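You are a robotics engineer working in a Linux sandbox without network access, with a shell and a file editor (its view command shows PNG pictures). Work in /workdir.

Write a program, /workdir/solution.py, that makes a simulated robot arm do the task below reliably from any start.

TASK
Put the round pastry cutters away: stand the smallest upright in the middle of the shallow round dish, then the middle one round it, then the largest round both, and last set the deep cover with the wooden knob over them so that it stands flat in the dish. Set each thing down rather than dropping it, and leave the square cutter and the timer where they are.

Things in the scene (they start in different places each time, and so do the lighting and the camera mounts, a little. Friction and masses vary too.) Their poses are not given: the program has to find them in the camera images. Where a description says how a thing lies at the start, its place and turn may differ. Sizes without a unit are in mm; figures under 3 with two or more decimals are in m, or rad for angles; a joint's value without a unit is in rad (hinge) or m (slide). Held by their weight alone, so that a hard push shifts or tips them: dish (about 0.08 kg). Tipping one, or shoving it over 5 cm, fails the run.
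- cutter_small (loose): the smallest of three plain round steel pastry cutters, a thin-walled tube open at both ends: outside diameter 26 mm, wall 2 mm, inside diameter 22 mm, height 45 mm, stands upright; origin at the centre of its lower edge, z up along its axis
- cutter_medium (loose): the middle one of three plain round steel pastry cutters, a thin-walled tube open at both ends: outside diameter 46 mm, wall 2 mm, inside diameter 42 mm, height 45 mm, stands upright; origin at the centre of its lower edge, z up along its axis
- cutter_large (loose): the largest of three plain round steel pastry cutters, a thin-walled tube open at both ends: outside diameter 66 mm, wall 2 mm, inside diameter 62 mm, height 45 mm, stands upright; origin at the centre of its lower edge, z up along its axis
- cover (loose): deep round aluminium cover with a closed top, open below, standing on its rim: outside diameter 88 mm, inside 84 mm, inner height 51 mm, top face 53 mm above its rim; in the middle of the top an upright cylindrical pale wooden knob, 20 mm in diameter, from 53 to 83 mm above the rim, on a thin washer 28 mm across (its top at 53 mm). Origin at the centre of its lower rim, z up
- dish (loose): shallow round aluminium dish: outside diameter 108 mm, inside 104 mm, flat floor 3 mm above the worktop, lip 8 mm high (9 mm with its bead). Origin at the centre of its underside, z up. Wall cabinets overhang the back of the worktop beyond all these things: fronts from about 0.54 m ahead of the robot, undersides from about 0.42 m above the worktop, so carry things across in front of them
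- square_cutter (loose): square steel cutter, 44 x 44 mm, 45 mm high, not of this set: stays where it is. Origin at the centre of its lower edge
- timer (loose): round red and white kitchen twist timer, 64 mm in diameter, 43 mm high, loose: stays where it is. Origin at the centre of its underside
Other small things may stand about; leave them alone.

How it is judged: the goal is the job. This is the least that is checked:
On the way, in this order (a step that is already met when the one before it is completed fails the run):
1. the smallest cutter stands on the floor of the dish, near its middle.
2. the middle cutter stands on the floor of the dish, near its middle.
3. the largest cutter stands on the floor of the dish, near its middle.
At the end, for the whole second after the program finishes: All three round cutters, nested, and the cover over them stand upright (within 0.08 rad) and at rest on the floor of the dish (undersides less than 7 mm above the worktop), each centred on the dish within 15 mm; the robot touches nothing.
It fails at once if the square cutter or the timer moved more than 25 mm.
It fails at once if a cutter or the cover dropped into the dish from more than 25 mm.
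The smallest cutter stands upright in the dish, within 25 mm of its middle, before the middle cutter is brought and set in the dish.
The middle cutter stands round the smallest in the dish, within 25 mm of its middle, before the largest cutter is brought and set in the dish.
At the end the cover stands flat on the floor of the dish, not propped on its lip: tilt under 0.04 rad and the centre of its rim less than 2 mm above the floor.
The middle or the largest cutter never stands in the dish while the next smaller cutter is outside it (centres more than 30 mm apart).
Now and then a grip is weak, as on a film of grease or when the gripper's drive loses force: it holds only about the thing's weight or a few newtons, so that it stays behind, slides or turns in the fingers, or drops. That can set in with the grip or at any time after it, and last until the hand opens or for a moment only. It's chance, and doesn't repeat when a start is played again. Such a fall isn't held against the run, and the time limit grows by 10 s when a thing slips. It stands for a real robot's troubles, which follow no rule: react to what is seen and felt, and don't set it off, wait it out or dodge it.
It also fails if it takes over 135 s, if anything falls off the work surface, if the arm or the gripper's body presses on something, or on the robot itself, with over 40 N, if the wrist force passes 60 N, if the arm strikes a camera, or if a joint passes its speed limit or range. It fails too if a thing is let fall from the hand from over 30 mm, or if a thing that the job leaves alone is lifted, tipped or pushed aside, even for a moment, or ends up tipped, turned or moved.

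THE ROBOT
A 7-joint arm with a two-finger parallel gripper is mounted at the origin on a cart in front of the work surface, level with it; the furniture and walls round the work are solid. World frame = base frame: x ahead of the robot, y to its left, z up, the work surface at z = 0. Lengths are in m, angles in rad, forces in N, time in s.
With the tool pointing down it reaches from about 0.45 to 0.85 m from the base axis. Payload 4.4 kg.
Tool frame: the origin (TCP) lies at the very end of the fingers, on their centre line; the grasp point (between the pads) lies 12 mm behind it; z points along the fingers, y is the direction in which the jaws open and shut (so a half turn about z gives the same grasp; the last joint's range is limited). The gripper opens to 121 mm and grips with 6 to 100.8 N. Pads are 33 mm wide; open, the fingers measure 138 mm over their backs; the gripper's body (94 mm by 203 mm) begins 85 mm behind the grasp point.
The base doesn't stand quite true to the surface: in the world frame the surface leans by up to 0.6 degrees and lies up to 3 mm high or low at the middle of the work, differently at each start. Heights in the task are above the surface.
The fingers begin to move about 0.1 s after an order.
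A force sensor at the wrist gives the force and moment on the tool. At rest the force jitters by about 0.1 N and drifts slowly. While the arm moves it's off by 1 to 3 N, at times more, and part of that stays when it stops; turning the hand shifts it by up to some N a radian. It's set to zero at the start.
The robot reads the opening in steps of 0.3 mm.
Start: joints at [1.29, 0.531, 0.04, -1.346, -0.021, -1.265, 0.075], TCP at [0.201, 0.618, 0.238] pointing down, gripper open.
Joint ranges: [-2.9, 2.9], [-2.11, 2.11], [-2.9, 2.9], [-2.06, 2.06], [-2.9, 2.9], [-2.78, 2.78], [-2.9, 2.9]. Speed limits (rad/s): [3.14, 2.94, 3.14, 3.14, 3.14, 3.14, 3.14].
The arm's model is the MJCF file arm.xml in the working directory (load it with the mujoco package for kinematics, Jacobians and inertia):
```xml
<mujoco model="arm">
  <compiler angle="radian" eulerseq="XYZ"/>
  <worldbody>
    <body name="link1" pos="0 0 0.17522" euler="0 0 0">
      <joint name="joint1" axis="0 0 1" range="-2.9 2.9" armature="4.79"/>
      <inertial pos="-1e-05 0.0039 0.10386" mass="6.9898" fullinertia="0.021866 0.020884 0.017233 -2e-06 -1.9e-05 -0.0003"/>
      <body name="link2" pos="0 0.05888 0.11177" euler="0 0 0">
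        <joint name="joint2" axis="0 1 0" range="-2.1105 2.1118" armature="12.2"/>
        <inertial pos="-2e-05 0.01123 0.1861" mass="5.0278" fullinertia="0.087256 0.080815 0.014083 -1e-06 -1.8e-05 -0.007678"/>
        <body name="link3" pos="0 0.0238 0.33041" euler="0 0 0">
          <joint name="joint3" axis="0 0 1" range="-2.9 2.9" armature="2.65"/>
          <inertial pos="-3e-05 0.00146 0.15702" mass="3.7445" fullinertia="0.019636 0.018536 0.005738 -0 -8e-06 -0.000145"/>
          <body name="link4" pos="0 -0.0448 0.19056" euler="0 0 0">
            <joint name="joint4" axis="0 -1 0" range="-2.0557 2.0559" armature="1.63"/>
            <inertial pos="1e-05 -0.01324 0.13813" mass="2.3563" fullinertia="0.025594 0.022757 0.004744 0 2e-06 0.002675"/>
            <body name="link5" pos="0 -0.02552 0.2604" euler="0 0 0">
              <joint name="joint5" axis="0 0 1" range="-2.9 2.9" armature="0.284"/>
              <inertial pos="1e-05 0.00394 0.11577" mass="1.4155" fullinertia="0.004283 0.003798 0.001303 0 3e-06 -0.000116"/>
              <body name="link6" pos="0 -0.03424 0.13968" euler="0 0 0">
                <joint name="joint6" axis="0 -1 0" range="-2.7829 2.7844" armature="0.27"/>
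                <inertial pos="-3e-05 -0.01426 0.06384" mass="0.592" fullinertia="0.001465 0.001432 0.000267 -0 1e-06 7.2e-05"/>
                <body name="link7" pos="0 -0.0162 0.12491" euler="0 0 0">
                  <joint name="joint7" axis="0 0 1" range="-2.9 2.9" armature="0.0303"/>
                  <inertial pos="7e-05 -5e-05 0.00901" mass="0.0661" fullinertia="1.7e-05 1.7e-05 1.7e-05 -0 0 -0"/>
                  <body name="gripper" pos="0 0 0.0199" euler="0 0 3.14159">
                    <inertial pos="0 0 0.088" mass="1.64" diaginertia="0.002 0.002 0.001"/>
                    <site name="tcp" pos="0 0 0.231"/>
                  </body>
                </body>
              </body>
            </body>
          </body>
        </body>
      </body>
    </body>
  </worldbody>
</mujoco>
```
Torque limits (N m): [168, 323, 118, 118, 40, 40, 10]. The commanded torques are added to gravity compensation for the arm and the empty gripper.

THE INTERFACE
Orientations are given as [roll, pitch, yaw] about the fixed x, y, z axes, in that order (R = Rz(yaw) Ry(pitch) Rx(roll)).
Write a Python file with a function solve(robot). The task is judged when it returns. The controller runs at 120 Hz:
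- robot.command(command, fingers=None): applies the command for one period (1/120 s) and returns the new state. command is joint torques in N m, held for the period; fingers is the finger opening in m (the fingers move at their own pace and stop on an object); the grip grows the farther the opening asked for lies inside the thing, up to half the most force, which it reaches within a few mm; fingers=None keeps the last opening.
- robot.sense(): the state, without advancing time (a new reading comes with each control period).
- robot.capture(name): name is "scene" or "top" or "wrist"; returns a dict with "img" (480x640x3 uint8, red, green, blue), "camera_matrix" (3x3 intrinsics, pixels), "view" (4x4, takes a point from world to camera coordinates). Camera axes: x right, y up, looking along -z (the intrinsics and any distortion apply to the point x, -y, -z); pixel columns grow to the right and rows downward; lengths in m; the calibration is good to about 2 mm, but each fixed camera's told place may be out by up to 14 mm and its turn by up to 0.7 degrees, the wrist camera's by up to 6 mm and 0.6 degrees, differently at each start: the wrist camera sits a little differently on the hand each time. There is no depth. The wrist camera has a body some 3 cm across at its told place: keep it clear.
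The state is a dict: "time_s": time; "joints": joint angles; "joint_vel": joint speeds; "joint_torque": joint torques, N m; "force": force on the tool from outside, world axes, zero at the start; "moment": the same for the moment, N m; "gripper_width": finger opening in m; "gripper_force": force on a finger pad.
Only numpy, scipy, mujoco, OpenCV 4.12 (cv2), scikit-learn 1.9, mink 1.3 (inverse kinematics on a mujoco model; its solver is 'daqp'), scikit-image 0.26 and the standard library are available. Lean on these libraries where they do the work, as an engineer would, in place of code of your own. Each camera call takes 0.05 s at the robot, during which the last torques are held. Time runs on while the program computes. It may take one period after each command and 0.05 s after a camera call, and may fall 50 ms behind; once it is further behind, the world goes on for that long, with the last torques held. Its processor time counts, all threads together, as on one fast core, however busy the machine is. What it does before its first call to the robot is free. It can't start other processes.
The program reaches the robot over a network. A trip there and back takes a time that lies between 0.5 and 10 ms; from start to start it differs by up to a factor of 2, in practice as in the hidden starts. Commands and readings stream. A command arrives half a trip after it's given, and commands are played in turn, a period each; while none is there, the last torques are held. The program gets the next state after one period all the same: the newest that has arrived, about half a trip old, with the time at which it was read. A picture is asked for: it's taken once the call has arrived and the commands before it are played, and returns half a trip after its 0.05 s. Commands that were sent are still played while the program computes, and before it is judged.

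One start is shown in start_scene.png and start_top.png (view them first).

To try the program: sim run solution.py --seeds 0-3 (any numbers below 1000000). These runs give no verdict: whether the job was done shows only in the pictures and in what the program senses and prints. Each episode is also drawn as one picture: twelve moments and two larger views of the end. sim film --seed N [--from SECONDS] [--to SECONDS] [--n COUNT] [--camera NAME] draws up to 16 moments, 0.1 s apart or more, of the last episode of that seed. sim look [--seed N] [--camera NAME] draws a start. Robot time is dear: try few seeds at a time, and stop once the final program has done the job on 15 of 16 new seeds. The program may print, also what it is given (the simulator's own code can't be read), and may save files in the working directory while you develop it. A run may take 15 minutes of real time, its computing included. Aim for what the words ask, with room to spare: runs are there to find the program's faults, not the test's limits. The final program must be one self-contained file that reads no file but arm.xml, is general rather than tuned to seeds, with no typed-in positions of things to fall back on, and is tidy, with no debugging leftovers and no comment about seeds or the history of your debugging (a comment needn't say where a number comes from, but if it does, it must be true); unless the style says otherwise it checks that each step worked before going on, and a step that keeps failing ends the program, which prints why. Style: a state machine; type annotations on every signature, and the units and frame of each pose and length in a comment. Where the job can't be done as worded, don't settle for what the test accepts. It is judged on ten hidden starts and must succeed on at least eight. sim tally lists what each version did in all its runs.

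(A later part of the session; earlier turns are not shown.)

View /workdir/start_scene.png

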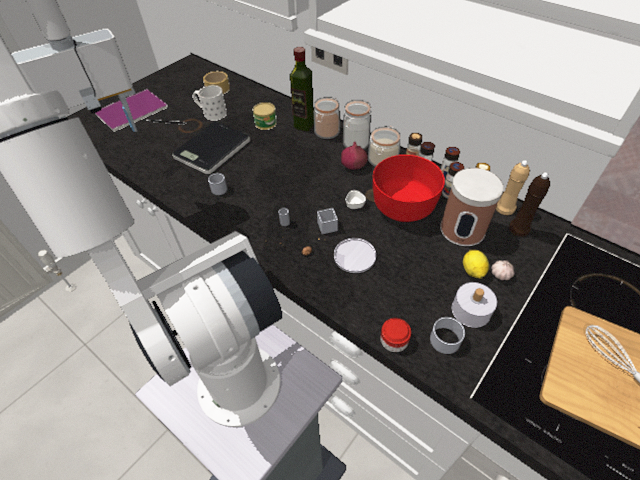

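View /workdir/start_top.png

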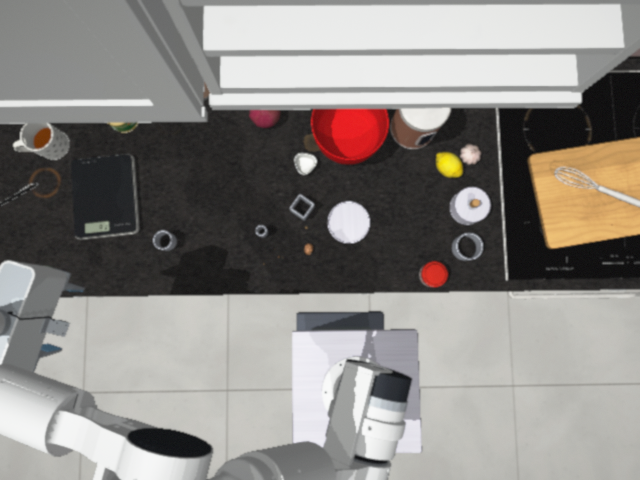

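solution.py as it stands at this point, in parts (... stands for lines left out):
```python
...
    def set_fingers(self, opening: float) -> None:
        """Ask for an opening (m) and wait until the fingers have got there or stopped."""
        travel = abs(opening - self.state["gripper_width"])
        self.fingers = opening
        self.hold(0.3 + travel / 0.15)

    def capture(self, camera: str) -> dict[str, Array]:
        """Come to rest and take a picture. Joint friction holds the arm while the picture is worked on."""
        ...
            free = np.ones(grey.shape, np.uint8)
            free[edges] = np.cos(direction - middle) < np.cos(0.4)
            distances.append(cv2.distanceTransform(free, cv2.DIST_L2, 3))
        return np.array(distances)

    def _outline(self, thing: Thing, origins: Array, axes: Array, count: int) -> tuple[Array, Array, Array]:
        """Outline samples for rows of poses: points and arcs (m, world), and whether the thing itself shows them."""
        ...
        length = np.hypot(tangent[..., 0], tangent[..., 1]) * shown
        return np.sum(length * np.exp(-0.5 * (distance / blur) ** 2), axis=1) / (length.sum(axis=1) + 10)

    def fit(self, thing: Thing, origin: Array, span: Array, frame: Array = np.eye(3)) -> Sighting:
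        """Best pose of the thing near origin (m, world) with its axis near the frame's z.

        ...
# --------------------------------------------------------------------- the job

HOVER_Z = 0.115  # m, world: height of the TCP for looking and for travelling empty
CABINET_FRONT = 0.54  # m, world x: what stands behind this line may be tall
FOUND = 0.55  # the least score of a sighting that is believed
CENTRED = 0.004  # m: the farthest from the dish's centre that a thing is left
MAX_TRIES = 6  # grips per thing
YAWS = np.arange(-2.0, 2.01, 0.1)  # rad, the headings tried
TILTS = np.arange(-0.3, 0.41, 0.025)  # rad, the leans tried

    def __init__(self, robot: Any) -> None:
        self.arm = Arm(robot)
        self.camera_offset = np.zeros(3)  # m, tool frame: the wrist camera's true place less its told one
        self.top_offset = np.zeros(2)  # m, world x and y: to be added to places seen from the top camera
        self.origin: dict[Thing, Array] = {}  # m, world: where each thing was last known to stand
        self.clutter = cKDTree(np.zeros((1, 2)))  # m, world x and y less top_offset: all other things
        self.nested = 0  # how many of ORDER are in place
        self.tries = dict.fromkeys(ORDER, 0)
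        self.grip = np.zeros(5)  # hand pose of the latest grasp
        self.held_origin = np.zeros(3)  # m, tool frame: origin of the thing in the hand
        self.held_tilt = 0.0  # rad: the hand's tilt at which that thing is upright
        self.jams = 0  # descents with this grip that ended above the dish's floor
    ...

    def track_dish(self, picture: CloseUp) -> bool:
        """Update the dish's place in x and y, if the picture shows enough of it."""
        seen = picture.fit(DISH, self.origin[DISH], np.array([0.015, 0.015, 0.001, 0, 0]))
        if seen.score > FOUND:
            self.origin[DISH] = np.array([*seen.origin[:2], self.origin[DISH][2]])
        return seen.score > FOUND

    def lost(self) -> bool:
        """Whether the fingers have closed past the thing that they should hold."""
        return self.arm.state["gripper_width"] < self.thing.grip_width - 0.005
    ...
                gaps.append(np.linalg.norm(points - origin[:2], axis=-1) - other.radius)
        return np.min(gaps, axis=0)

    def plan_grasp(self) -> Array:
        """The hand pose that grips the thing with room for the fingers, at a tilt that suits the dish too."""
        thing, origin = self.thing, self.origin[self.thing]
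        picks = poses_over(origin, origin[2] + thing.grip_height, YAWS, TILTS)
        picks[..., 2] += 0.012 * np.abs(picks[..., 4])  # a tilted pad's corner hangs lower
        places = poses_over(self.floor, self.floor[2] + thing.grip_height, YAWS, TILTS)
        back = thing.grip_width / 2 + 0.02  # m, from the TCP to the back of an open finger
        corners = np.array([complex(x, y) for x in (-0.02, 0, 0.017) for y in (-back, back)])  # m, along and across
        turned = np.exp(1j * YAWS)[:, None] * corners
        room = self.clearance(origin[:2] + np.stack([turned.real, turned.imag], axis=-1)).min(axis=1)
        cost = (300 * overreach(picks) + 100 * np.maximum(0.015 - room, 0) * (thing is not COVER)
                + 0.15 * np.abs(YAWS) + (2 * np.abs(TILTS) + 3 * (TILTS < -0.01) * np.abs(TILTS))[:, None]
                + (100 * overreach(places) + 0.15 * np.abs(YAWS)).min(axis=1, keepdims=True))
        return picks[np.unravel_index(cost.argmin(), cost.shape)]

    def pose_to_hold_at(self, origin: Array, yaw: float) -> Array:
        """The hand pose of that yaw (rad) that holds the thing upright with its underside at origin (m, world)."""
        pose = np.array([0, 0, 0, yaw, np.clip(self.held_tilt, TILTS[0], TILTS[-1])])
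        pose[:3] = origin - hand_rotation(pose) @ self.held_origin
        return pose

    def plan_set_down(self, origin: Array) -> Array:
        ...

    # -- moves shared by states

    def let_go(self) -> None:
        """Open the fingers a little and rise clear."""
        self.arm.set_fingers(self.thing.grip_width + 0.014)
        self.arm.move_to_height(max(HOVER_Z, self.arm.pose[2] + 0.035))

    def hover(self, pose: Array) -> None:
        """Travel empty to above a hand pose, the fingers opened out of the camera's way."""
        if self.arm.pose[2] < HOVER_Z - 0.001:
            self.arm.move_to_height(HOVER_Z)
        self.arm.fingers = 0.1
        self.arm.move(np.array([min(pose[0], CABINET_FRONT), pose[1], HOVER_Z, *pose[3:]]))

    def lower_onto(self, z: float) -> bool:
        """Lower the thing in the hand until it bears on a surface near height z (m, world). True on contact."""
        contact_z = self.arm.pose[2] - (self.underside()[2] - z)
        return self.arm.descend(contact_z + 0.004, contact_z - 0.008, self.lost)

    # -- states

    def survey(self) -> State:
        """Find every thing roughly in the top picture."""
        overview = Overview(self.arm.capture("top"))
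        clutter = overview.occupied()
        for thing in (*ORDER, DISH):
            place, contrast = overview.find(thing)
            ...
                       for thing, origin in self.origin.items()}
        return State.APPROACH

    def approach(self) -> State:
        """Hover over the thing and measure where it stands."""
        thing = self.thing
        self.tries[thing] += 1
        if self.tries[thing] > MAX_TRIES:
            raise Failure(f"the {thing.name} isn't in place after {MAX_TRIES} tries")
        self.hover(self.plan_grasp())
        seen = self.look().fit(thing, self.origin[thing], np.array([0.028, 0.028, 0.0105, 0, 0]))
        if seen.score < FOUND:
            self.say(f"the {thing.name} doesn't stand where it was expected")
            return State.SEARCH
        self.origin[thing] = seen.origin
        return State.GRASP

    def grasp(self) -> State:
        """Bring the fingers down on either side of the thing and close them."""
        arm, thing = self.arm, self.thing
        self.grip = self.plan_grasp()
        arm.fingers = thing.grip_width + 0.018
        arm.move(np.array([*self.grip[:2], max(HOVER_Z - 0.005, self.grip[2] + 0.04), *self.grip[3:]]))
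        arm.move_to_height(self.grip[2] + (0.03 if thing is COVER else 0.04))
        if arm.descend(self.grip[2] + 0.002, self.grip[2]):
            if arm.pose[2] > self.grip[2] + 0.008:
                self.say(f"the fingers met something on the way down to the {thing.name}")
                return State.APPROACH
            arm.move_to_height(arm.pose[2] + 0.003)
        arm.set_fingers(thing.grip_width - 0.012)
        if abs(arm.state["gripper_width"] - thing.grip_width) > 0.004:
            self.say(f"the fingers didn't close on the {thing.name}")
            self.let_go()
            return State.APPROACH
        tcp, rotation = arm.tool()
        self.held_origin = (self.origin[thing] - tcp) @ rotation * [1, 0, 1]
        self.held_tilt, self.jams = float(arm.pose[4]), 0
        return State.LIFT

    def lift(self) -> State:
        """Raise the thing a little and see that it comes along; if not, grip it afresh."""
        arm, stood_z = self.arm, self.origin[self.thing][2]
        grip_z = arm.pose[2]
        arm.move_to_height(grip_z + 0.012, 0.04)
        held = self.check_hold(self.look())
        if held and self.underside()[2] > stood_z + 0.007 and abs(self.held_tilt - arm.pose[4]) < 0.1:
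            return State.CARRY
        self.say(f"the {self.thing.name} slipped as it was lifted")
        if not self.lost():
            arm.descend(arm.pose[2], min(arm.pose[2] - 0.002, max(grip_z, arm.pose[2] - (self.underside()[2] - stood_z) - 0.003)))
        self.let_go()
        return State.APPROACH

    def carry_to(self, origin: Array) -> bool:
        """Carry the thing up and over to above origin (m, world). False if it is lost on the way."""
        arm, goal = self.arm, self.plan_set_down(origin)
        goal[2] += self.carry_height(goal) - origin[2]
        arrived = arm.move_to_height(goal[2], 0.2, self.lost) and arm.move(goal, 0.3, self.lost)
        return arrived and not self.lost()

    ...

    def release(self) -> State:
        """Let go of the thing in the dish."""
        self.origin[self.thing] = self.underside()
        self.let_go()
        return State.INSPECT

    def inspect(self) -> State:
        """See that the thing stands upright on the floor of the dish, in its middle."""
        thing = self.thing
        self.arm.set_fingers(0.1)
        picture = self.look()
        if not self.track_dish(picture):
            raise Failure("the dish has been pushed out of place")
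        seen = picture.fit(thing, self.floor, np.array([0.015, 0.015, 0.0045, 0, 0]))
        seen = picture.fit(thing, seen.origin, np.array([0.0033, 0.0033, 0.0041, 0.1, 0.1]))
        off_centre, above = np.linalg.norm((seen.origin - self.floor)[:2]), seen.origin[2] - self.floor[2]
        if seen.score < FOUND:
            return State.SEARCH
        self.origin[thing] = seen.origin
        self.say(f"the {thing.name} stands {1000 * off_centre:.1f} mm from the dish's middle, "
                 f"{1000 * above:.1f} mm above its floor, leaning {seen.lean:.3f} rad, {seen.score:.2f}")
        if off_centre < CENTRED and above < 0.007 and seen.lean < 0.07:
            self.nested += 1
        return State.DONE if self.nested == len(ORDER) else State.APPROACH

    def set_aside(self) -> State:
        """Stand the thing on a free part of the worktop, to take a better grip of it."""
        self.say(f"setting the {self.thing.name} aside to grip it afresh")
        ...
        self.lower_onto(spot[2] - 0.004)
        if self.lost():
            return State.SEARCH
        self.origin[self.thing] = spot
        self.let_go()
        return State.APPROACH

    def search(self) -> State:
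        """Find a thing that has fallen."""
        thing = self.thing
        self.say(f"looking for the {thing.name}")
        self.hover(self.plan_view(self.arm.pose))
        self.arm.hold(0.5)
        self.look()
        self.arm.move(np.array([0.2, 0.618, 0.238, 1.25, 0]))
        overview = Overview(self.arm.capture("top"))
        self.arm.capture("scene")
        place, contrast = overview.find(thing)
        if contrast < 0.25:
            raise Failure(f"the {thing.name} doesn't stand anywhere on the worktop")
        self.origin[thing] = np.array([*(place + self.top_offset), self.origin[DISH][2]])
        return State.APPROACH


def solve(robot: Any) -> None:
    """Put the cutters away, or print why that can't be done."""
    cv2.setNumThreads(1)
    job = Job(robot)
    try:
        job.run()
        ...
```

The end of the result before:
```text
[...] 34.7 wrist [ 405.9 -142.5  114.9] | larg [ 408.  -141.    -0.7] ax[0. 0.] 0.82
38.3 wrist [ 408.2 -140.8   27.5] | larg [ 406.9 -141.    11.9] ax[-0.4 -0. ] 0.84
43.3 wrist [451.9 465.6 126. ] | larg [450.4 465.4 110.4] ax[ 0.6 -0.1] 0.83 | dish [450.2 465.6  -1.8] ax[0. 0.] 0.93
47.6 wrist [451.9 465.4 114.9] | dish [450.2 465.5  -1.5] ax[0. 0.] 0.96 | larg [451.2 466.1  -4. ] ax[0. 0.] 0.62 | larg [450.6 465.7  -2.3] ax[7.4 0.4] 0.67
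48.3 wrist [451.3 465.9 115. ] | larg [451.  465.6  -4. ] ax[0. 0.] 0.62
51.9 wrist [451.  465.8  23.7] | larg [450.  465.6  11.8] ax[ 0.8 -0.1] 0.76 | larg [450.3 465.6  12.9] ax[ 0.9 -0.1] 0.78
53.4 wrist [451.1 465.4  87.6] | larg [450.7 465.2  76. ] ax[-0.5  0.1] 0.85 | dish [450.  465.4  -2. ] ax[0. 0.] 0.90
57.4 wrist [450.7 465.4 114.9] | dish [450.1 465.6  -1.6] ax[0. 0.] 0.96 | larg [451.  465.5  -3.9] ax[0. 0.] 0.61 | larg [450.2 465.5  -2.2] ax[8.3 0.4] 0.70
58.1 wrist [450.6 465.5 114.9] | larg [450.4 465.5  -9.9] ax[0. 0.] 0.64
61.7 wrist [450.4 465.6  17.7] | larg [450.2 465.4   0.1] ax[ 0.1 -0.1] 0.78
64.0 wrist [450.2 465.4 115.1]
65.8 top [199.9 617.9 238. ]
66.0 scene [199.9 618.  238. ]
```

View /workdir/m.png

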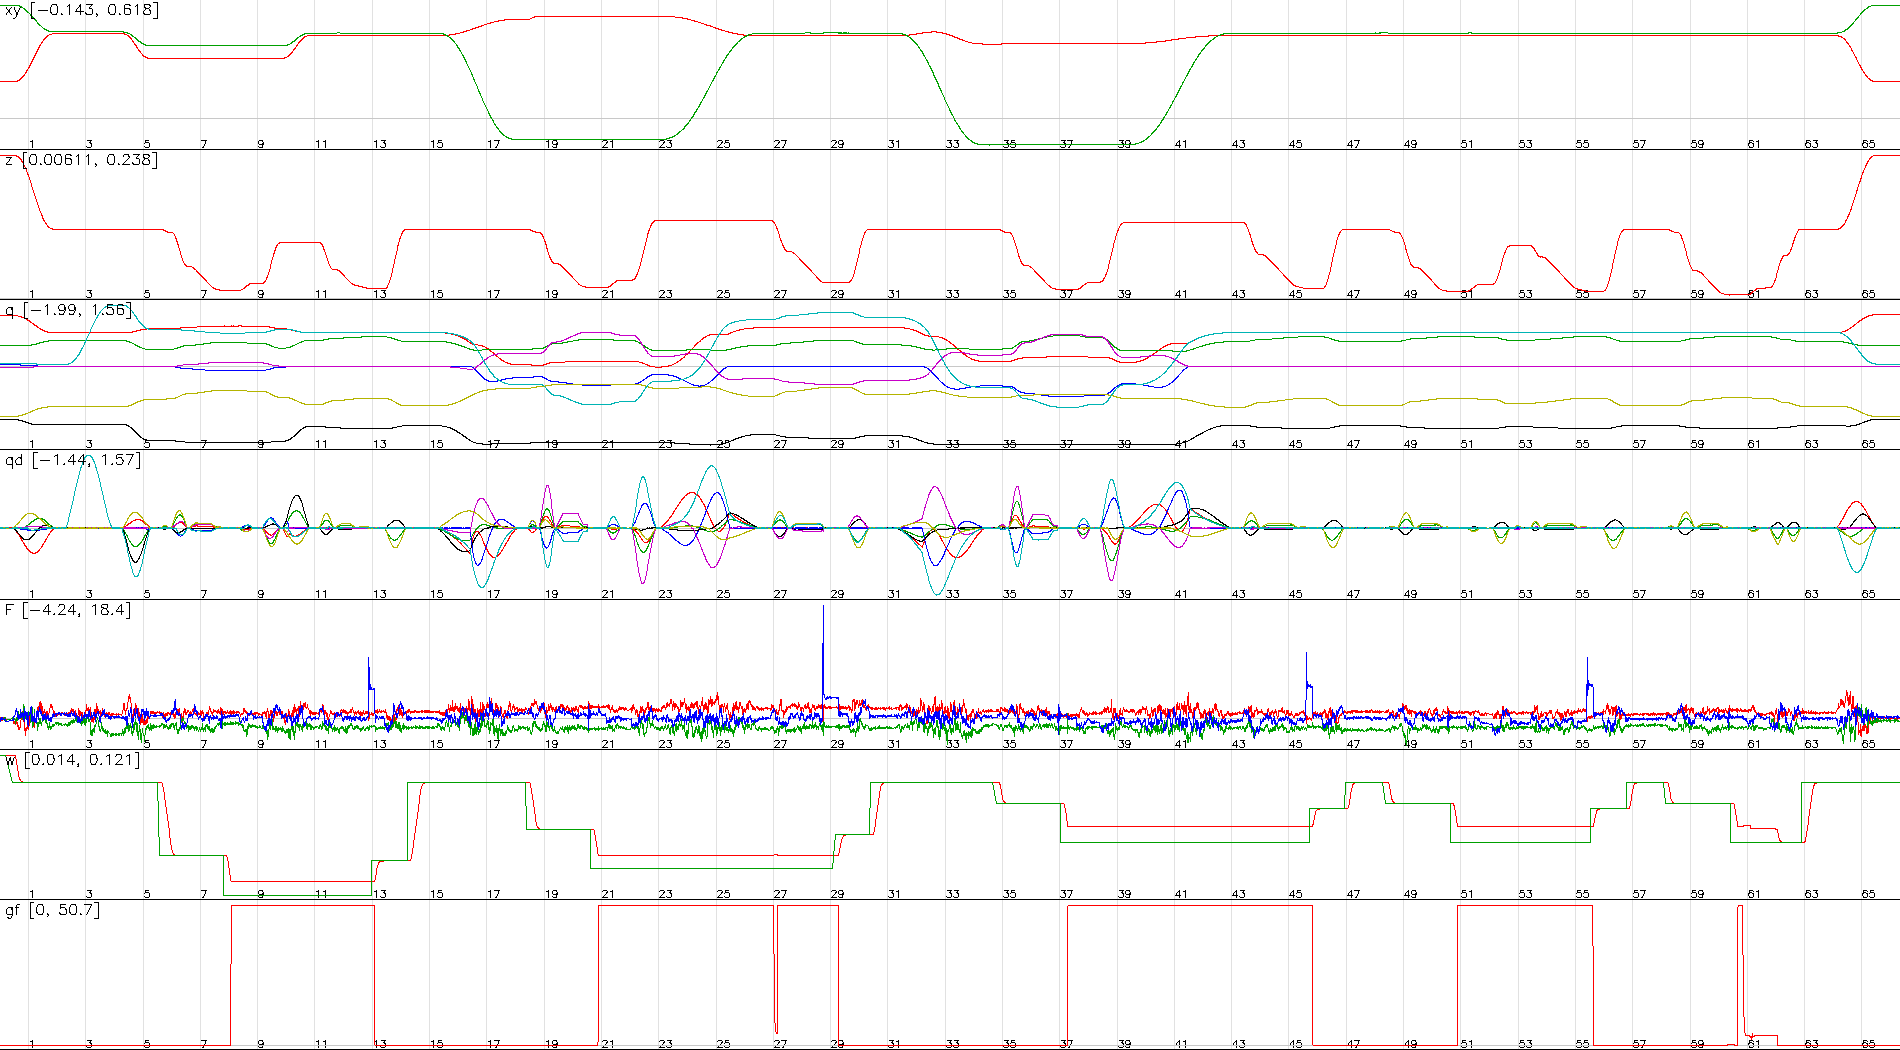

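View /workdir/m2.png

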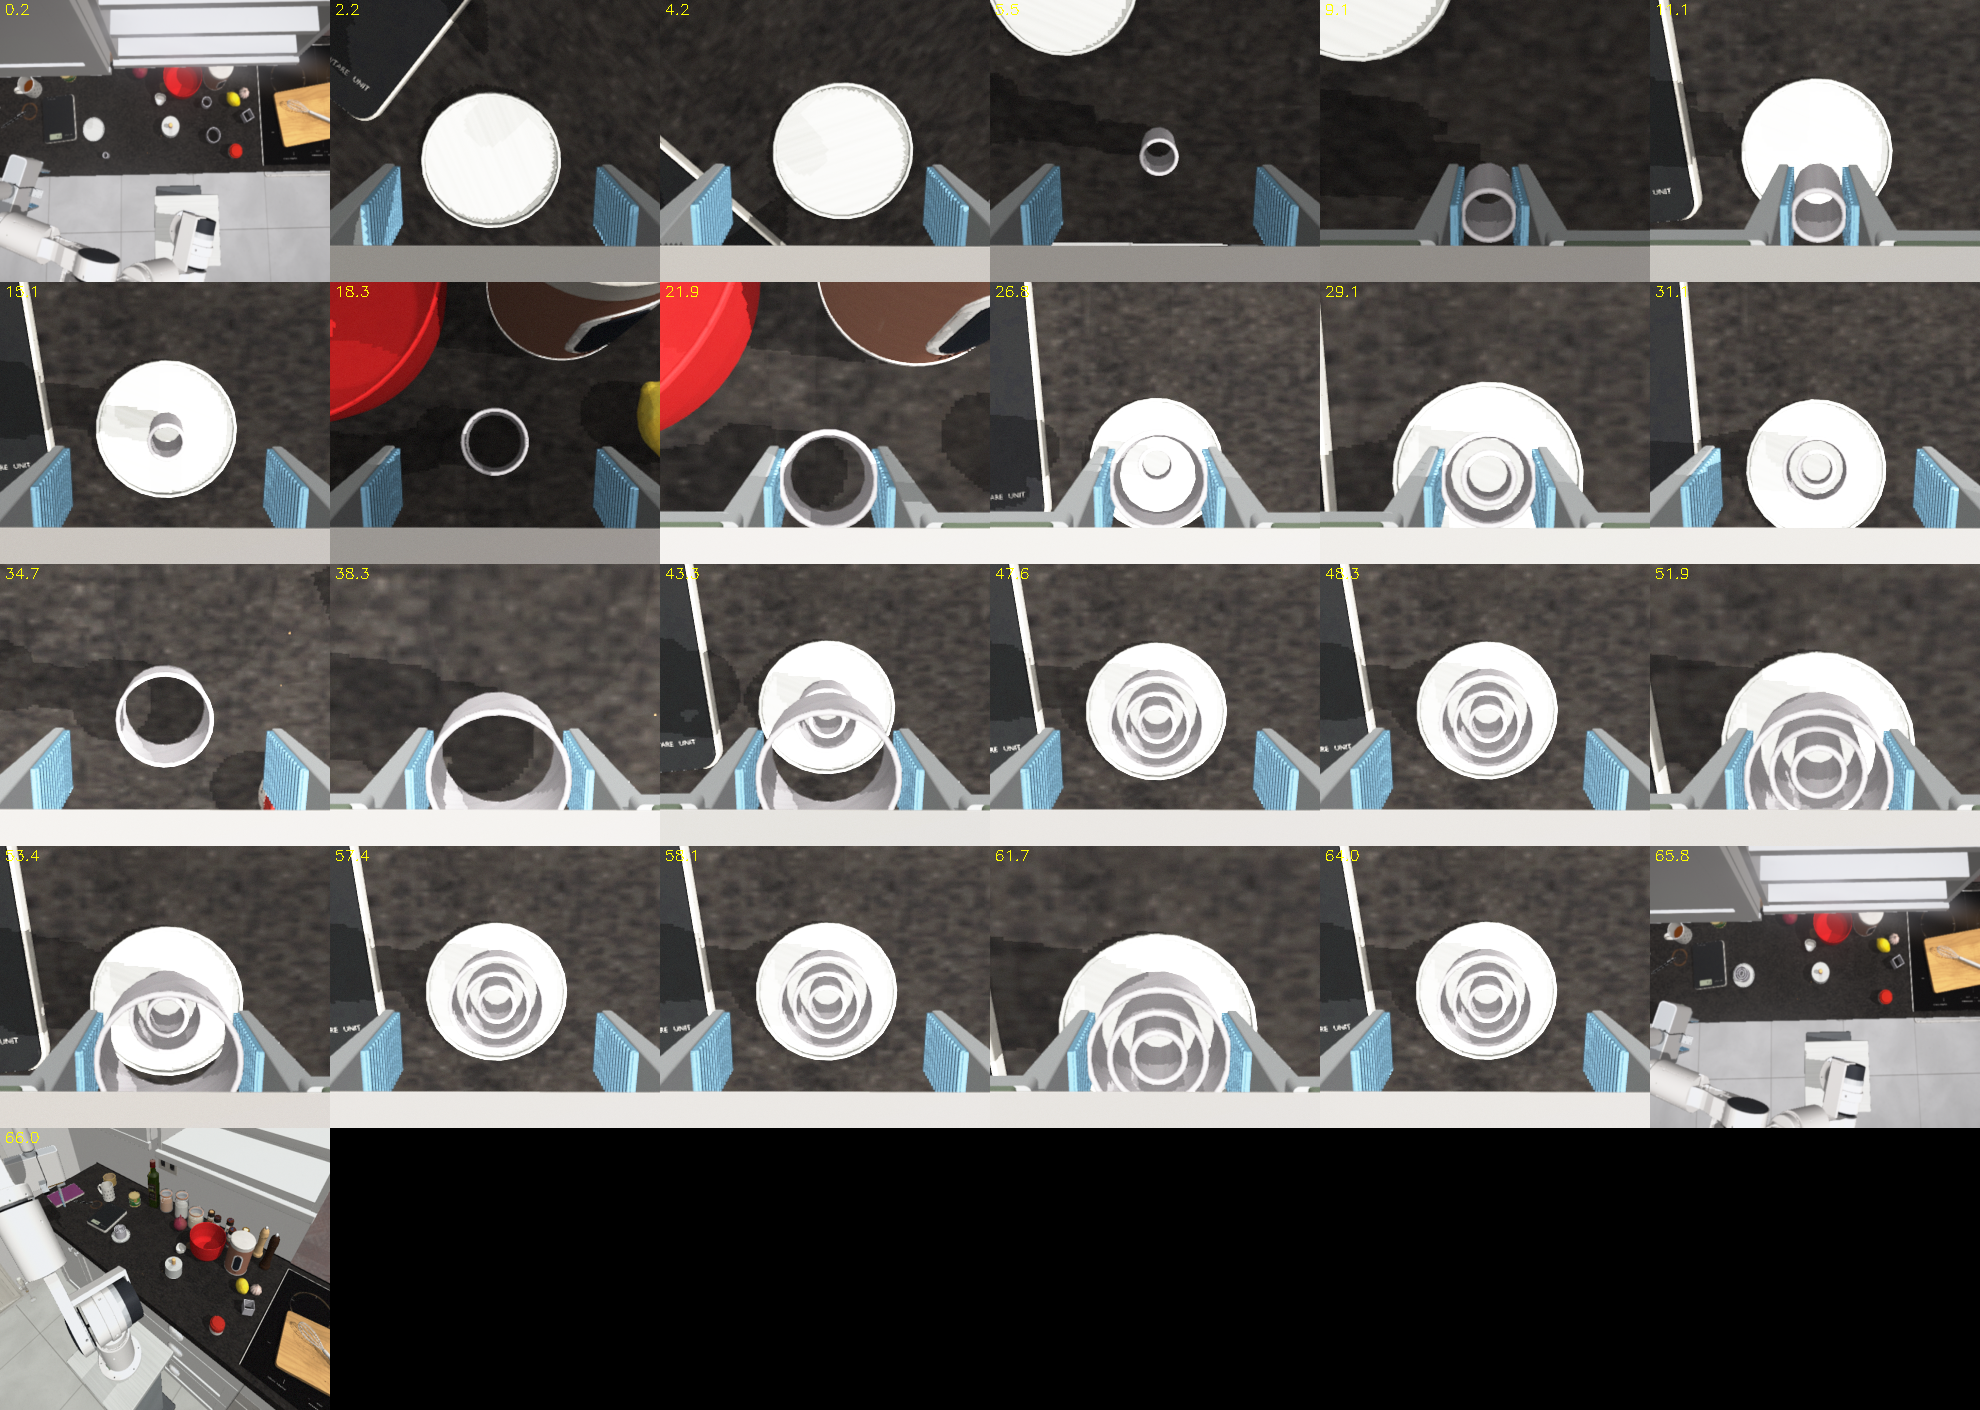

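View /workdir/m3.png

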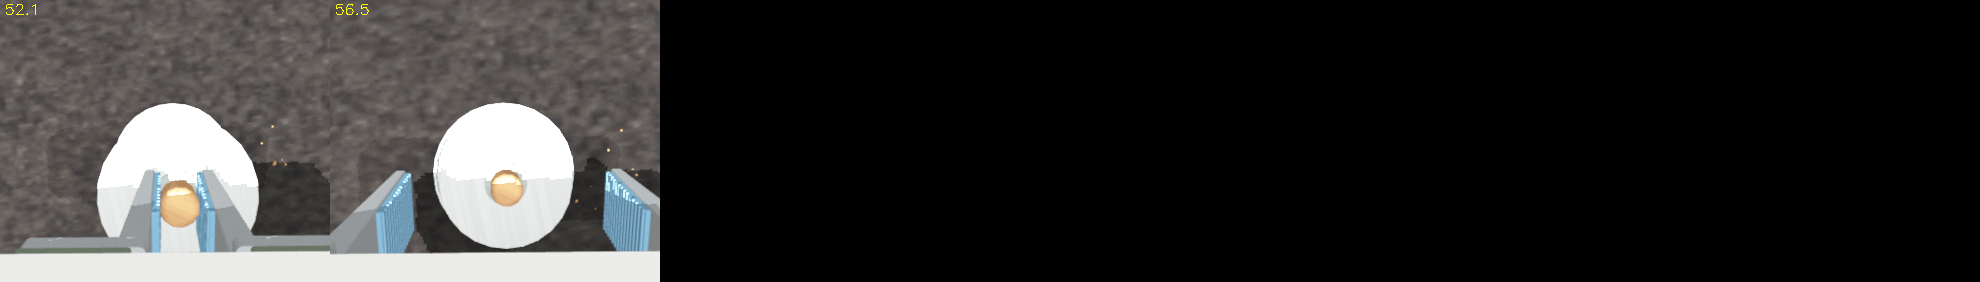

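```bash
cd /workdir; python - <<'E'
s=open('solution.py').read()
def rep(a,b):
    global s
    assert s.count(a)==1,a
    s=s.replace(a,b)
def between(a,b,new):
    global s
    i=s.index(a);j=s.index(b,i);s=s[:i]+new+s[j:]
rep('''        return np.array(distances)
''','''        burnt_out = cv2.erode(grey, np.ones((3, 3))) > 248  # can't show an edge: counts as a near miss
        return np.minimum(distances, np.where(burnt_out, 1.8, 99).astype(np.float32))
''')
between('    def fit(self','\n\n# ----','''    def fit(self, thing: Thing, origin: Array, span: Array, frame: Array = np.eye(3), stride: float = 1.0) -> Sighting:
        """Best pose of the thing near origin (m, world) with its axis near the frame's z.

        frame is a rotation to the world; span is how far to search either way along the
        frame's x, y, z (m) and in lean towards its x and y (rad), about the thing's middle;
        stride coarsens the grid from which the search starts.
        """
        middle = origin + thing.height / 2 * frame[:, 2]

        def poses(shifts: Array) -> tuple[Array, Array]:
            """Origins (m, world) and axes for rows of shifts within span."""
            axes = Rotation.from_rotvec(shifts[:, [4, 3, 3]] * [-1, 1, 0]).apply(UP) @ frame.T
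            return middle + shifts[:, :3] @ frame.T - thing.height / 2 * axes, axes

        steps = stride * self.GRID_STEP
        ticks = [np.arange(-(reach // step), reach // step + 1) * step for reach, step in zip(span, steps)]
        grid = np.stack(np.meshgrid(*ticks), axis=-1).reshape(-1, 5)
        rough = np.concatenate([self._match(thing, *poses(part), 16, 2.0 * stride)
                                for part in np.array_split(grid, len(grid) // 400 + 1)])
        rng = np.random.default_rng(0)
        starts = np.resize(grid[np.argsort(-rough)[:12]], (48, 5))
        starts[12:] += rng.uniform(-0.6, 0.6, (36, 5)) * steps
        best = differential_evolution(lambda shifts: -self._match(thing, *poses(shifts.T), 40, 1.2),
                                      np.stack([-span, span], axis=1), init=starts, maxiter=round(20 * stride**2),
                                      tol=0.002, mutation=(0.3, 0.8), recombination=0.9, polish=False,
                                      vectorized=True, updating="deferred", rng=rng)
        origins, axes = poses(best.x[None])
        return Sighting(origins[0], axes[0], -float(best.fun))

    def locate(self, thing: Thing, origin: Array, reach: float) -> Sighting:
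        """Best pose within reach (m) of origin (m, world): standing level, or else propped or perched on something."""
        level = self.fit(thing, origin, np.array([reach, reach, 0.0105, 0, 0]))
        if level.score > 0.72:
            return level
        propped = self.fit(thing, level.origin, np.array([0.007, 0.007, 0.0125, 0.33, 0.33]))
        if propped.score < 0.65:
            perched = self.fit(thing, origin + 0.028 * UP, np.array([reach, reach, 0.03, 0.65, 0.65]), stride=2.6)
            propped = max(propped, perched, key=lambda seen: seen.score)
        return propped if propped.score > level.score + 0.12 else level
''')
rep('''MAX_TRIES = 6''','''FIRM = 20.0  # N on a pad: less than this is a weak grip
MAX_TRIES = 6''')
rep('CENTRED = 0.004 ','CENTRED = 0.0045 ')
rep('''        self.grip = np.zeros(5)  # hand pose of the latest grasp
''','''        self.axis = UP  # world: the axis of the thing about to be gripped
''')
rep('''        self.camera_offset = np.zeros(3) ''','''        self.park = self.arm.pose  # hand pose out of the top camera's way
        self.camera_offset = np.zeros(3) ''')
rep('np.array([0.015, 0.015, 0.001, 0, 0])','np.array([0.03, 0.03, 0.001, 0, 0])')
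rep('''    def lost(self)''','''    def note(self, seen: Sighting) -> None:
        """Record where the thing is. In the bright dish its height is known better than it is seen."""
        in_dish = np.linalg.norm((seen.origin - self.floor)[:2]) < DISH.radius - self.thing.radius
        level = in_dish and seen.lean < 0.03 and seen.origin[2] < self.floor[2] + 0.012
        self.origin[self.thing] = np.array([*seen.origin[:2], self.floor[2]]) if level else seen.origin
        self.axis = seen.axis

    def lost(self)''')
between('    def plan_grasp','    def pose_to_hold_at','''    def plan_grasp(self) -> Array:
        """The hand pose that grips the thing with room for the fingers, at a tilt that suits the dish too."""
        thing = self.thing
        tcp = self.origin[thing] + thing.grip_height * self.axis
        picks = poses_over(tcp, tcp[2], YAWS, TILTS)
        lean = complex(*self.axis[:2]) * np.exp(-1j * YAWS)  # rad, along and across each heading
        picks[..., 2] += 0.012 * np.abs(picks[..., 4] + lean.real)  # a tilted pad's corner hangs lower
        places = poses_over(self.floor, self.floor[2] + thing.grip_height, YAWS, TILTS)
        back = thing.grip_width / 2 + 0.02  # m, from the TCP to the back of an open finger
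        corners = np.array([complex(x, y) for x in (-0.02, 0, 0.017) for y in (-back, back)])  # m, along and across
        turned = np.exp(1j * YAWS)[:, None] * corners
        room = self.clearance(tcp[:2] + np.stack([turned.real, turned.imag], axis=-1)).min(axis=1)
        tilt_cost = ((100 * overreach(places) + 0.15 * np.abs(YAWS)).min(axis=1)
                     + 2 * np.abs(TILTS) + 3 * np.maximum(-TILTS, 0))
        cost = (300 * overreach(picks) + 100 * np.maximum(0.015 - room, 0) * (thing is not COVER)
                + 0.15 * np.abs(YAWS) + 8 * np.abs(lean.imag) + np.interp(picks[..., 4] + lean.real, TILTS, tilt_cost)
                + 0.5 * np.abs(picks[..., 4]))
        return picks[np.unravel_index(cost.argmin(), cost.shape)]

''')
between('    def let_go','    def lower_onto','''    def let_go(self) -> None:
        """Open the fingers a little and rise clear."""
        self.arm.set_fingers(self.thing.grip_width + 0.014)
        self.arm.move_to_height(max(HOVER_Z, self.arm.pose[2] + 0.035))

    def hover(self, pose: Array) -> None:
        """Travel empty to above a hand pose, the fingers opened out of the camera's way."""
        z = max(HOVER_Z, pose[2] + 0.04 if pose[2] < HOVER_Z else pose[2])
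        if self.arm.pose[2] < HOVER_Z - 0.001:
            self.arm.move_to_height(z)
        self.arm.fingers = VIEW_OPENING
        self.arm.move(np.array([min(pose[0], CABINET_FRONT), pose[1], z, *pose[3:]]))
        self.arm.set_fingers(VIEW_OPENING)

    def recheck_nest(self) -> State:
        """Have the cutter that was put in last inspected again, after something has knocked it."""
        if not self.nested:
            return State.APPROACH
        self.nested -= 1
        self.hover(self.plan_view(self.floor))
        return State.INSPECT

''')
rep('''        self.fingers = opening
        self.hold(0.3 + travel / 0.15)''','''        self.fingers = opening
        if travel > 0.001:
            self.hold(0.3 + travel / 0.15)''')
rep('''CABINET_FRONT = 0.54''','''VIEW_OPENING = 0.1  # m: keeps the fingers out of the wrist camera's way
CABINET_FRONT = 0.54''')
between('    def approach','    def carry_to','''    def approach(self) -> State:
        """Hover over the thing and measure where it stands."""
        thing = self.thing
        self.tries[thing] += 1
        if self.tries[thing] > MAX_TRIES:
            raise Failure(f"the {thing.name} isn't in place after {MAX_TRIES} tries")
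        self.hover(self.plan_grasp())
        seen = self.look().locate(thing, np.array([*self.origin[thing][:2], self.origin[DISH][2]]), 0.028)
        if seen.score < FOUND:
            return State.SEARCH
        self.note(seen)
        return State.GRASP

    def grasp(self) -> State:
        """Bring the fingers down on either side of the thing and close them."""
        arm, thing = self.arm, self.thing
        grip = self.plan_grasp()
        if overreach(grip) > 0.02:
            raise Failure(f"the {thing.name} is out of reach")
        lean = complex(*self.axis[:2]) * np.exp(-1j * grip[3])  # rad, along and across the heading
        arm.fingers = thing.grip_width + 0.018 + 0.05 * abs(lean.imag)
        arm.move(np.array([*grip[:2], max(HOVER_Z - 0.005, grip[2] + 0.04), *grip[3:]]))
        arm.move_to_height(grip[2] + (0.03 if thing is COVER else 0.04) + thing.radius * abs(lean))
        if arm.descend(grip[2] + 0.002, grip[2]):
            if arm.pose[2] > grip[2] + 0.012:
                self.say(f"the fingers met something on the way down to the {thing.name}")
                arm.move_to_height(max(HOVER_Z, arm.pose[2] + 0.02))
                return State.APPROACH
            arm.move_to_height(arm.pose[2] + 0.003)
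        arm.set_fingers(thing.grip_width - 0.012)
        if abs(arm.state["gripper_width"] - thing.grip_width) > 0.004 or arm.state["gripper_force"] < FIRM:
            self.say(f"the fingers didn't close firmly on the {thing.name}")
            self.let_go()
            return State.APPROACH
        tcp, rotation = arm.tool()
        self.held_origin = (self.origin[thing] - tcp) @ rotation * [1, 0, 1]
        self.held_tilt, self.axis, self.jams = float(grip[4] + np.arcsin(lean.real)), UP, 0
        return State.LIFT

    def lift(self) -> State:
        """Raise the thing a little and see that it comes along; if not, put it back and grip it afresh."""
        arm, grip_z, tilt = self.arm, self.arm.pose[2], self.held_tilt
        stood_z = self.underside()[2]
        arm.move_to_height(grip_z + 0.012, 0.04)
        if (self.check_hold(self.look()) and self.underside()[2] > stood_z + 0.006
                and abs(self.held_tilt - tilt) < 0.15 and arm.state["gripper_force"] > FIRM):
            return State.CARRY
        self.say(f"the grip on the {self.thing.name} failed as it was lifted")
        arm.descend(grip_z + 0.012, grip_z, self.lost)
        self.let_go()
        return State.APPROACH

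''')
rep('''        goal[2] += self.carry_height(goal) - origin[2]
''','''        goal[2] += max(self.carry_height(goal), self.underside()[2] + 0.045) - origin[2]
''')
rep('''        self.origin[self.thing] = self.underside()
        self.let_go()
        return State.INSPECT''','''        self.let_go()
        return State.INSPECT''')
between('    def inspect','    def set_aside','''    def inspect(self) -> State:
        """See that the thing stands upright on the floor of the dish, in its middle."""
        thing = self.thing
        self.arm.set_fingers(VIEW_OPENING)
        picture = self.look()
        if thing is not COVER and not self.track_dish(picture):  # the cover hides most of the dish
            raise Failure("the dish has been pushed out of place")
        seen = picture.fit(thing, self.floor, np.array([0.015, 0.015, 0.0045, 0, 0]))
        if thing is COVER:  # only the cover is wide enough to stand near the middle and still be propped on the lip
            seen = picture.fit(thing, seen.origin, np.array([0.005, 0.005, 0.0041, 0.1, 0.1]))
        if seen.score < FOUND - 0.07:
            return State.SEARCH
        self.note(seen)
        off_centre = np.linalg.norm((seen.origin - self.floor)[:2])
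        self.say(f"the {thing.name} stands {1000 * off_centre:.1f} mm from the middle of the dish")
        if off_centre < CENTRED and seen.lean < 0.045:
            self.nested, self.axis = self.nested + 1, UP
        return State.DONE if self.nested == len(ORDER) else State.APPROACH

''')
rep('''        self.origin[self.thing] = spot
        self.let_go()
        return State.APPROACH''','''        self.origin[self.thing] = spot
        self.let_go()
        return self.recheck_nest() if self.jams else State.APPROACH''')
between('    def search','\n\ndef solve','''    def search(self) -> State:
        """Find a thing that has fallen or strayed: first under the hand, then from the top camera."""
        thing, worktop_z = self.thing, self.origin[DISH][2]
        self.say(f"looking for the {thing.name}")
        place = self.arm.pose[:2]
        self.hover(self.plan_view(place) + [0, 0, 0.03, 0, 0])
        seen = self.look().locate(thing, np.array([*place, worktop_z]), 0.06)
        if seen.score < FOUND:
            self.arm.move(self.park)
            place = Overview(self.arm.capture("top")).find(thing)[0] + self.top_offset
            self.hover(self.plan_view(place))
            seen = self.look().locate(thing, np.array([*place, worktop_z]), 0.028)
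        if seen.score < FOUND:
            raise Failure(f"the {thing.name} doesn't stand anywhere in sight; it may have fallen over")
        self.note(seen)
        from_middle = np.linalg.norm((self.origin[thing] - self.floor)[:2])
        if from_middle < CENTRED and self.origin[thing][2] < self.floor[2] + 0.005 and seen.lean < 0.045:
            return State.INSPECT
        beside_dish = DISH.radius + thing.radius - 0.01 < from_middle < 0.15
        return self.recheck_nest() if beside_dish and seen.lean == 0 else State.APPROACH
''')
open('solution.py','w').write(s)
E
cat > ev.py <<'E'
# offline: true and false scores on recorded pictures
import sys,pickle,glob,time,numpy as np,mujoco,cv2
from solution import *
np.set_printoptions(precision=2,suppress=True,linewidth=200)
m=mujoco.MjModel.from_xml_path('arm.xml');D=mujoco.MjData(m)
def fk(q):D.qpos[:]=q;mujoco.mj_kinematics(m,D);return D.site_xpos[0].copy(),D.site_xmat[0].reshape(3,3).copy()
def cu(c):
    C=CloseUp(c,fk(c['st']['joints']),c['st']['gripper_width'],np.zeros(3));C.eye=c.get('eye',C.eye);return C
N={t.name:t for t in (*ORDER,DISH)}
def job(fn):
    log,caps=pickle.load(open(fn,'rb'));out=[]
    for c in caps:
        if c['name']!='wrist' or not c['fits'] or c['st']['gripper_width']<.09:continue
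        n,o,a,s=c['fits'][-1];C=cu(c);th=N[n];o=o.copy()
        if th is DISH:continue
        t=time.time();r=C.locate(th,o+[.01,-.012,0],.028);t=time.time()-t
        other=ORDER[(ORDER.index(th)+1)%4];t1=time.time();f=C.locate(other,o,.06)
        out.append('%s %5.1f %s n%d true %.2f lean %.2f d %s t%.1f| false %s %.2f lean %.2f t%.1f'%(fn[-9:-4],c['st']['time_s'],n[:4],len(c['fits']),r.score,r.lean,(r.origin-o)*1e3,t,other.name[:4],f.score,f.lean,time.time()-t1))
    return '\n'.join(out)
if __name__=='__main__':
    from multiprocessing import Pool
    print('\n'.join(Pool(4).map(job,sorted(glob.glob('data/r_*')))))
E
OMP_NUM_THREADS=1 python ev.py
```

```text
41415   7.5 smal n1 true 0.87 lean 0.00 d [-0.02 -0.   -0.05] t0.1| false midd 0.46 lean 0.78 t3.9
41415  20.8 smal n3 true 0.73 lean 0.00 d [ 0.61 -0.07 -2.22] t0.1| false midd 0.43 lean 0.00 t4.2
41415  22.6 midd n1 true 0.89 lean 0.00 d [-0.01  0.03 -0.12] t0.1| false larg 0.49 lean 0.66 t4.0
41415  32.4 midd n3 true 0.79 lean 0.00 d [ 0.55 -0.97  0.03] t0.1| false larg 0.49 lean 0.00 t4.5
41415  34.2 larg n1 true 0.90 lean 0.00 d [-0.01  0.02 -0.08] t0.1| false cove 0.48 lean 0.68 t5.3
41415  45.0 larg n3 true 0.75 lean 0.00 d [ 1.32 -0.17 -0.26] t0.1| false cove 0.78 lean 0.05 t1.3
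41415  47.3 cove n1 true 0.87 lean 0.00 d [0.02 0.01 0.04] t0.1| false smal 0.57 lean 0.00 t1.3
41415  58.6 cove n3 true 0.72 lean 0.00 d [ 0.6   0.02 -0.02] t0.1| false smal 0.71 lean 0.30 t1.1
42011   8.7 smal n1 true 0.81 lean 0.00 d [ 0.   -0.03 -0.54] t0.1| false midd 0.45 lean 0.86 t3.8
42011  19.5 smal n3 true 0.76 lean 0.00 d [ 0.19 -0.51  1.31] t0.1| false midd 0.38 lean 0.00 t4.0
42011  21.6 midd n1 true 0.88 lean 0.00 d [ 0.07 -0.01  0.23] t0.1| false larg 0.27 lean 0.00 t4.5
42011  33.0 midd n3 true 0.61 lean 0.00 d [ 0.86 -0.16  1.25] t1.3| false larg 0.52 lean 0.00 t4.4
42011  36.5 larg n1 true 0.86 lean 0.00 d [-0.01 -0.01  0.09] t0.1| false cove 0.46 lean 0.64 t5.2
42011  49.8 larg n3 true 0.67 lean 0.00 d [ 0.43 -0.36 -0.71] t0.7| false cove 0.67 lean 0.00 t1.4
42011  51.1 cove n1 true 0.80 lean 0.00 d [-0.    0.03 -0.04] t0.1| false smal 0.53 lean 0.67 t4.2
42011  61.0 cove n3 true 0.85 lean 0.00 d [-0.46  0.06 -0.06] t0.1| false smal 0.54 lean 0.81 t4.0
60803   6.6 smal n1 true 0.89 lean 0.00 d [ 0.18 -0.    0.7 ] t0.1| false midd 0.48 lean 0.77 t4.0
60803  17.5 smal n3 true 0.72 lean 0.00 d [-0.37  0.   -3.06] t0.1| false midd 0.43 lean 0.00 t4.1
60803  19.0 midd n1 true 0.91 lean 0.00 d [0.05 0.02 0.16] t0.1| false larg 0.48 lean 0.71 t4.2
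60803  29.1 midd n3 true 0.67 lean 0.00 d [ 0.55 -0.35 -2.28] t0.7| false larg 0.52 lean 0.00 t4.0
60803  30.6 larg n1 true 0.87 lean 0.00 d [-0.04  0.01 -0.12] t0.1| false cove 0.64 lean 0.70 t5.1
60803  40.4 larg n3 true 0.65 lean 0.00 d [ 0.91 -0.34  0.39] t0.7| false cove 0.77 lean 0.05 t1.5
60803  44.6 cove n1 true 0.83 lean 0.00 d [-0.02  0.02 -0.06] t0.1| false smal 0.67 lean 0.38 t4.1
60803  57.0 cove n3 true 0.83 lean 0.00 d [ 0.5  -0.15 -0.03] t0.1| false smal 0.67 lean 0.68 t3.8
61478   6.6 smal n1 true 0.89 lean 0.00 d [ 0.06 -0.02  0.24] t0.1| false midd 0.37 lean 0.72 t4.0
61478  16.8 smal n3 true 0.87 lean 0.00 d [ 0.45 -0.25  0.91] t0.1| false midd 0.52 lean 0.75 t4.1
61478  19.5 midd n1 true 0.92 lean 0.00 d [-0.07 -0.03 -0.19] t0.1| false larg 0.28 lean 0.00 t4.2
61478  32.0 midd n3 true 0.79 lean 0.00 d [ 0.78 -0.26 -0.35] t0.1| false larg 0.49 lean 0.00 t4.3
61478  33.2 larg n1 true 0.88 lean 0.00 d [0.18 0.   0.41] t0.2| false cove 0.56 lean 0.25 t5.5
61478  43.0 larg n3 true 0.73 lean 0.00 d [ 1.09  0.11 -0.15] t0.1| false cove 0.66 lean 0.00 t1.4
61478  45.0 cove n1 true 0.89 lean 0.00 d [ 0.04 -0.    0.23] t0.1| false smal 0.72 lean 0.16 t1.1
61478  56.5 cove n3 true 0.67 lean 0.00 d [0.4  0.17 0.72] t1.3| false smal 0.75 lean 0.18 t1.1
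62153  10.1 smal n1 true 0.88 lean 0.00 d [ 0.07 -0.01  0.29] t0.1| false midd 0.40 lean 0.65 t4.2
62153  23.1 smal n3 true 0.91 lean 0.00 d [0.11 0.07 0.13] t0.1| false midd 0.41 lean 0.72 t4.5
62153  25.8 midd n1 true 0.83 lean 0.00 d [-0.06 -0.   -0.32] t0.1| false larg 0.25 lean 0.00 t4.4
62153  38.8 midd n3 true 0.89 lean 0.00 d [-0.21 -0.08  0.79] t0.1| false larg 0.42 lean 0.00 t4.0
62153  40.3 larg n1 true 0.93 lean 0.00 d [-0.04 -0.02 -0.18] t0.1| false cove 0.40 lean 0.49 t5.8
62153  50.7 larg n3 true 0.88 lean 0.00 d [ 0.27 -0.02 -0.41] t0.1| false cove 0.80 lean 0.00 t0.6
62153  52.1 cove n1 true 0.88 lean 0.00 d [0.03 0.03 0.11] t0.1| false smal 0.74 lean 0.32 t1.2
62153  62.5 cove n3 true 0.86 lean 0.00 d [-0.4  -0.04 -0.1 ] t0.2| false smal 0.70 lean 0.34 t1.2
62571   5.7 smal n1 true 0.85 lean 0.00 d [-0.04  0.02 -0.08] t0.1| false midd 0.69 lean 0.80 t3.7
62571  15.3 smal n3 true 0.86 lean 0.00 d [ 0.02 -0.03  1.16] t0.1| false midd 0.67 lean 0.74 t4.1
62571  18.1 midd n1 true 0.88 lean 0.00 d [0.06 0.01 0.2 ] t0.1| false larg 0.45 lean 0.69 t4.5
62571  32.1 midd n3 true 0.80 lean 0.00 d [ 0.1   0.17 -0.35] t0.1| false larg 0.60 lean 0.66 t4.4
62571  34.3 larg n1 true 0.87 lean 0.00 d [ 0.01  0.   -0.01] t0.1| false cove 0.40 lean 0.59 t6.4
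62571  46.5 larg n3 true 0.79 lean 0.00 d [0.19 0.02 0.11] t0.1| false cove 0.68 lean 0.00 t1.8
62571  47.7 cove n1 true 0.83 lean 0.00 d [ 0.   -0.02 -0.03] t0.2| false smal 0.49 lean 0.00 t4.1
62571  56.9 cove n3 true 0.80 lean 0.00 d [-0.25 -0.46  0.26] t0.1| false smal 0.49 lean 0.00 t4.0
75478   9.4 smal n1 true 0.92 lean 0.00 d [0.02 0.03 0.16] t0.1| false midd 0.92 lean 0.00 t0.4
75478  19.1 smal n3 true 0.75 lean 0.00 d [0.11 0.43 0.92] t0.1| false midd 0.42 lean 0.00 t4.4
75478  20.6 midd n1 true 0.92 lean 0.00 d [ 0.05 -0.01  0.14] t0.1| false larg 0.52 lean 0.67 t3.8
75478  30.5 midd n3 true 0.74 lean 0.00 d [0.51 0.4  0.12] t0.1| false larg 0.52 lean 0.00 t4.0
75478  32.4 larg n1 true 0.93 lean 0.00 d [-0.04 -0.02 -0.13] t0.1| false cove 0.57 lean 0.76 t6.3
75478  43.8 larg n3 true 0.74 lean 0.00 d [ 0.67 -0.16  0.28] t0.1| false cove 0.68 lean 0.00 t1.6
75478  45.3 cove n1 true 0.85 lean 0.00 d [ 0.03 -0.02  0.15] t0.1| false smal 0.71 lean 0.31 t1.0
75478  54.9 cove n3 true 0.81 lean 0.00 d [ 0.05 -0.56  0.48] t0.1| false smal 0.71 lean 0.31 t1.2
82072   5.5 smal n1 true 0.89 lean 0.00 d [-0.07  0.01 -0.19] t0.1| false midd 0.45 lean 0.62 t4.6
82072  15.1 smal n3 true 0.75 lean 0.00 d [1.58 0.32 6.46] t0.1| false midd 0.41 lean 0.00 t4.5
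82072  18.3 midd n1 true 0.91 lean 0.00 d [ 0.01 -0.09  0.03] t0.1| false larg 0.23 lean 0.00 t4.7
82072  31.1 midd n3 true 0.70 lean 0.00 d [-0.51 -1.15 -6.53] t1.1| false larg 0.48 lean 0.00 t4.3
82072  34.7 larg n1 true 0.82 lean 0.00 d [0.   0.04 0.11] t0.1| false cove 0.54 lean 0.60 t6.1
82072  47.6 larg n3 true 0.66 lean 0.00 d [ 0.78 -0.13  1.4 ] t0.7| false cove 0.78 lean 0.05 t1.6
82072  48.3 larg n1 true 0.66 lean 0.00 d [ 0.5  -0.15  2.76] t0.8| false cove 0.64 lean 0.00 t1.6
82072  57.4 larg n3 true 0.65 lean 0.00 d [ 0.25 -0.5  -7.31] t0.9| false cove 0.67 lean 0.00 t1.6
82072  58.1 larg n1 true 0.65 lean 0.00 d [ 0.12 -0.05  0.46] t0.8| false cove 0.65 lean 0.00 t1.5
```

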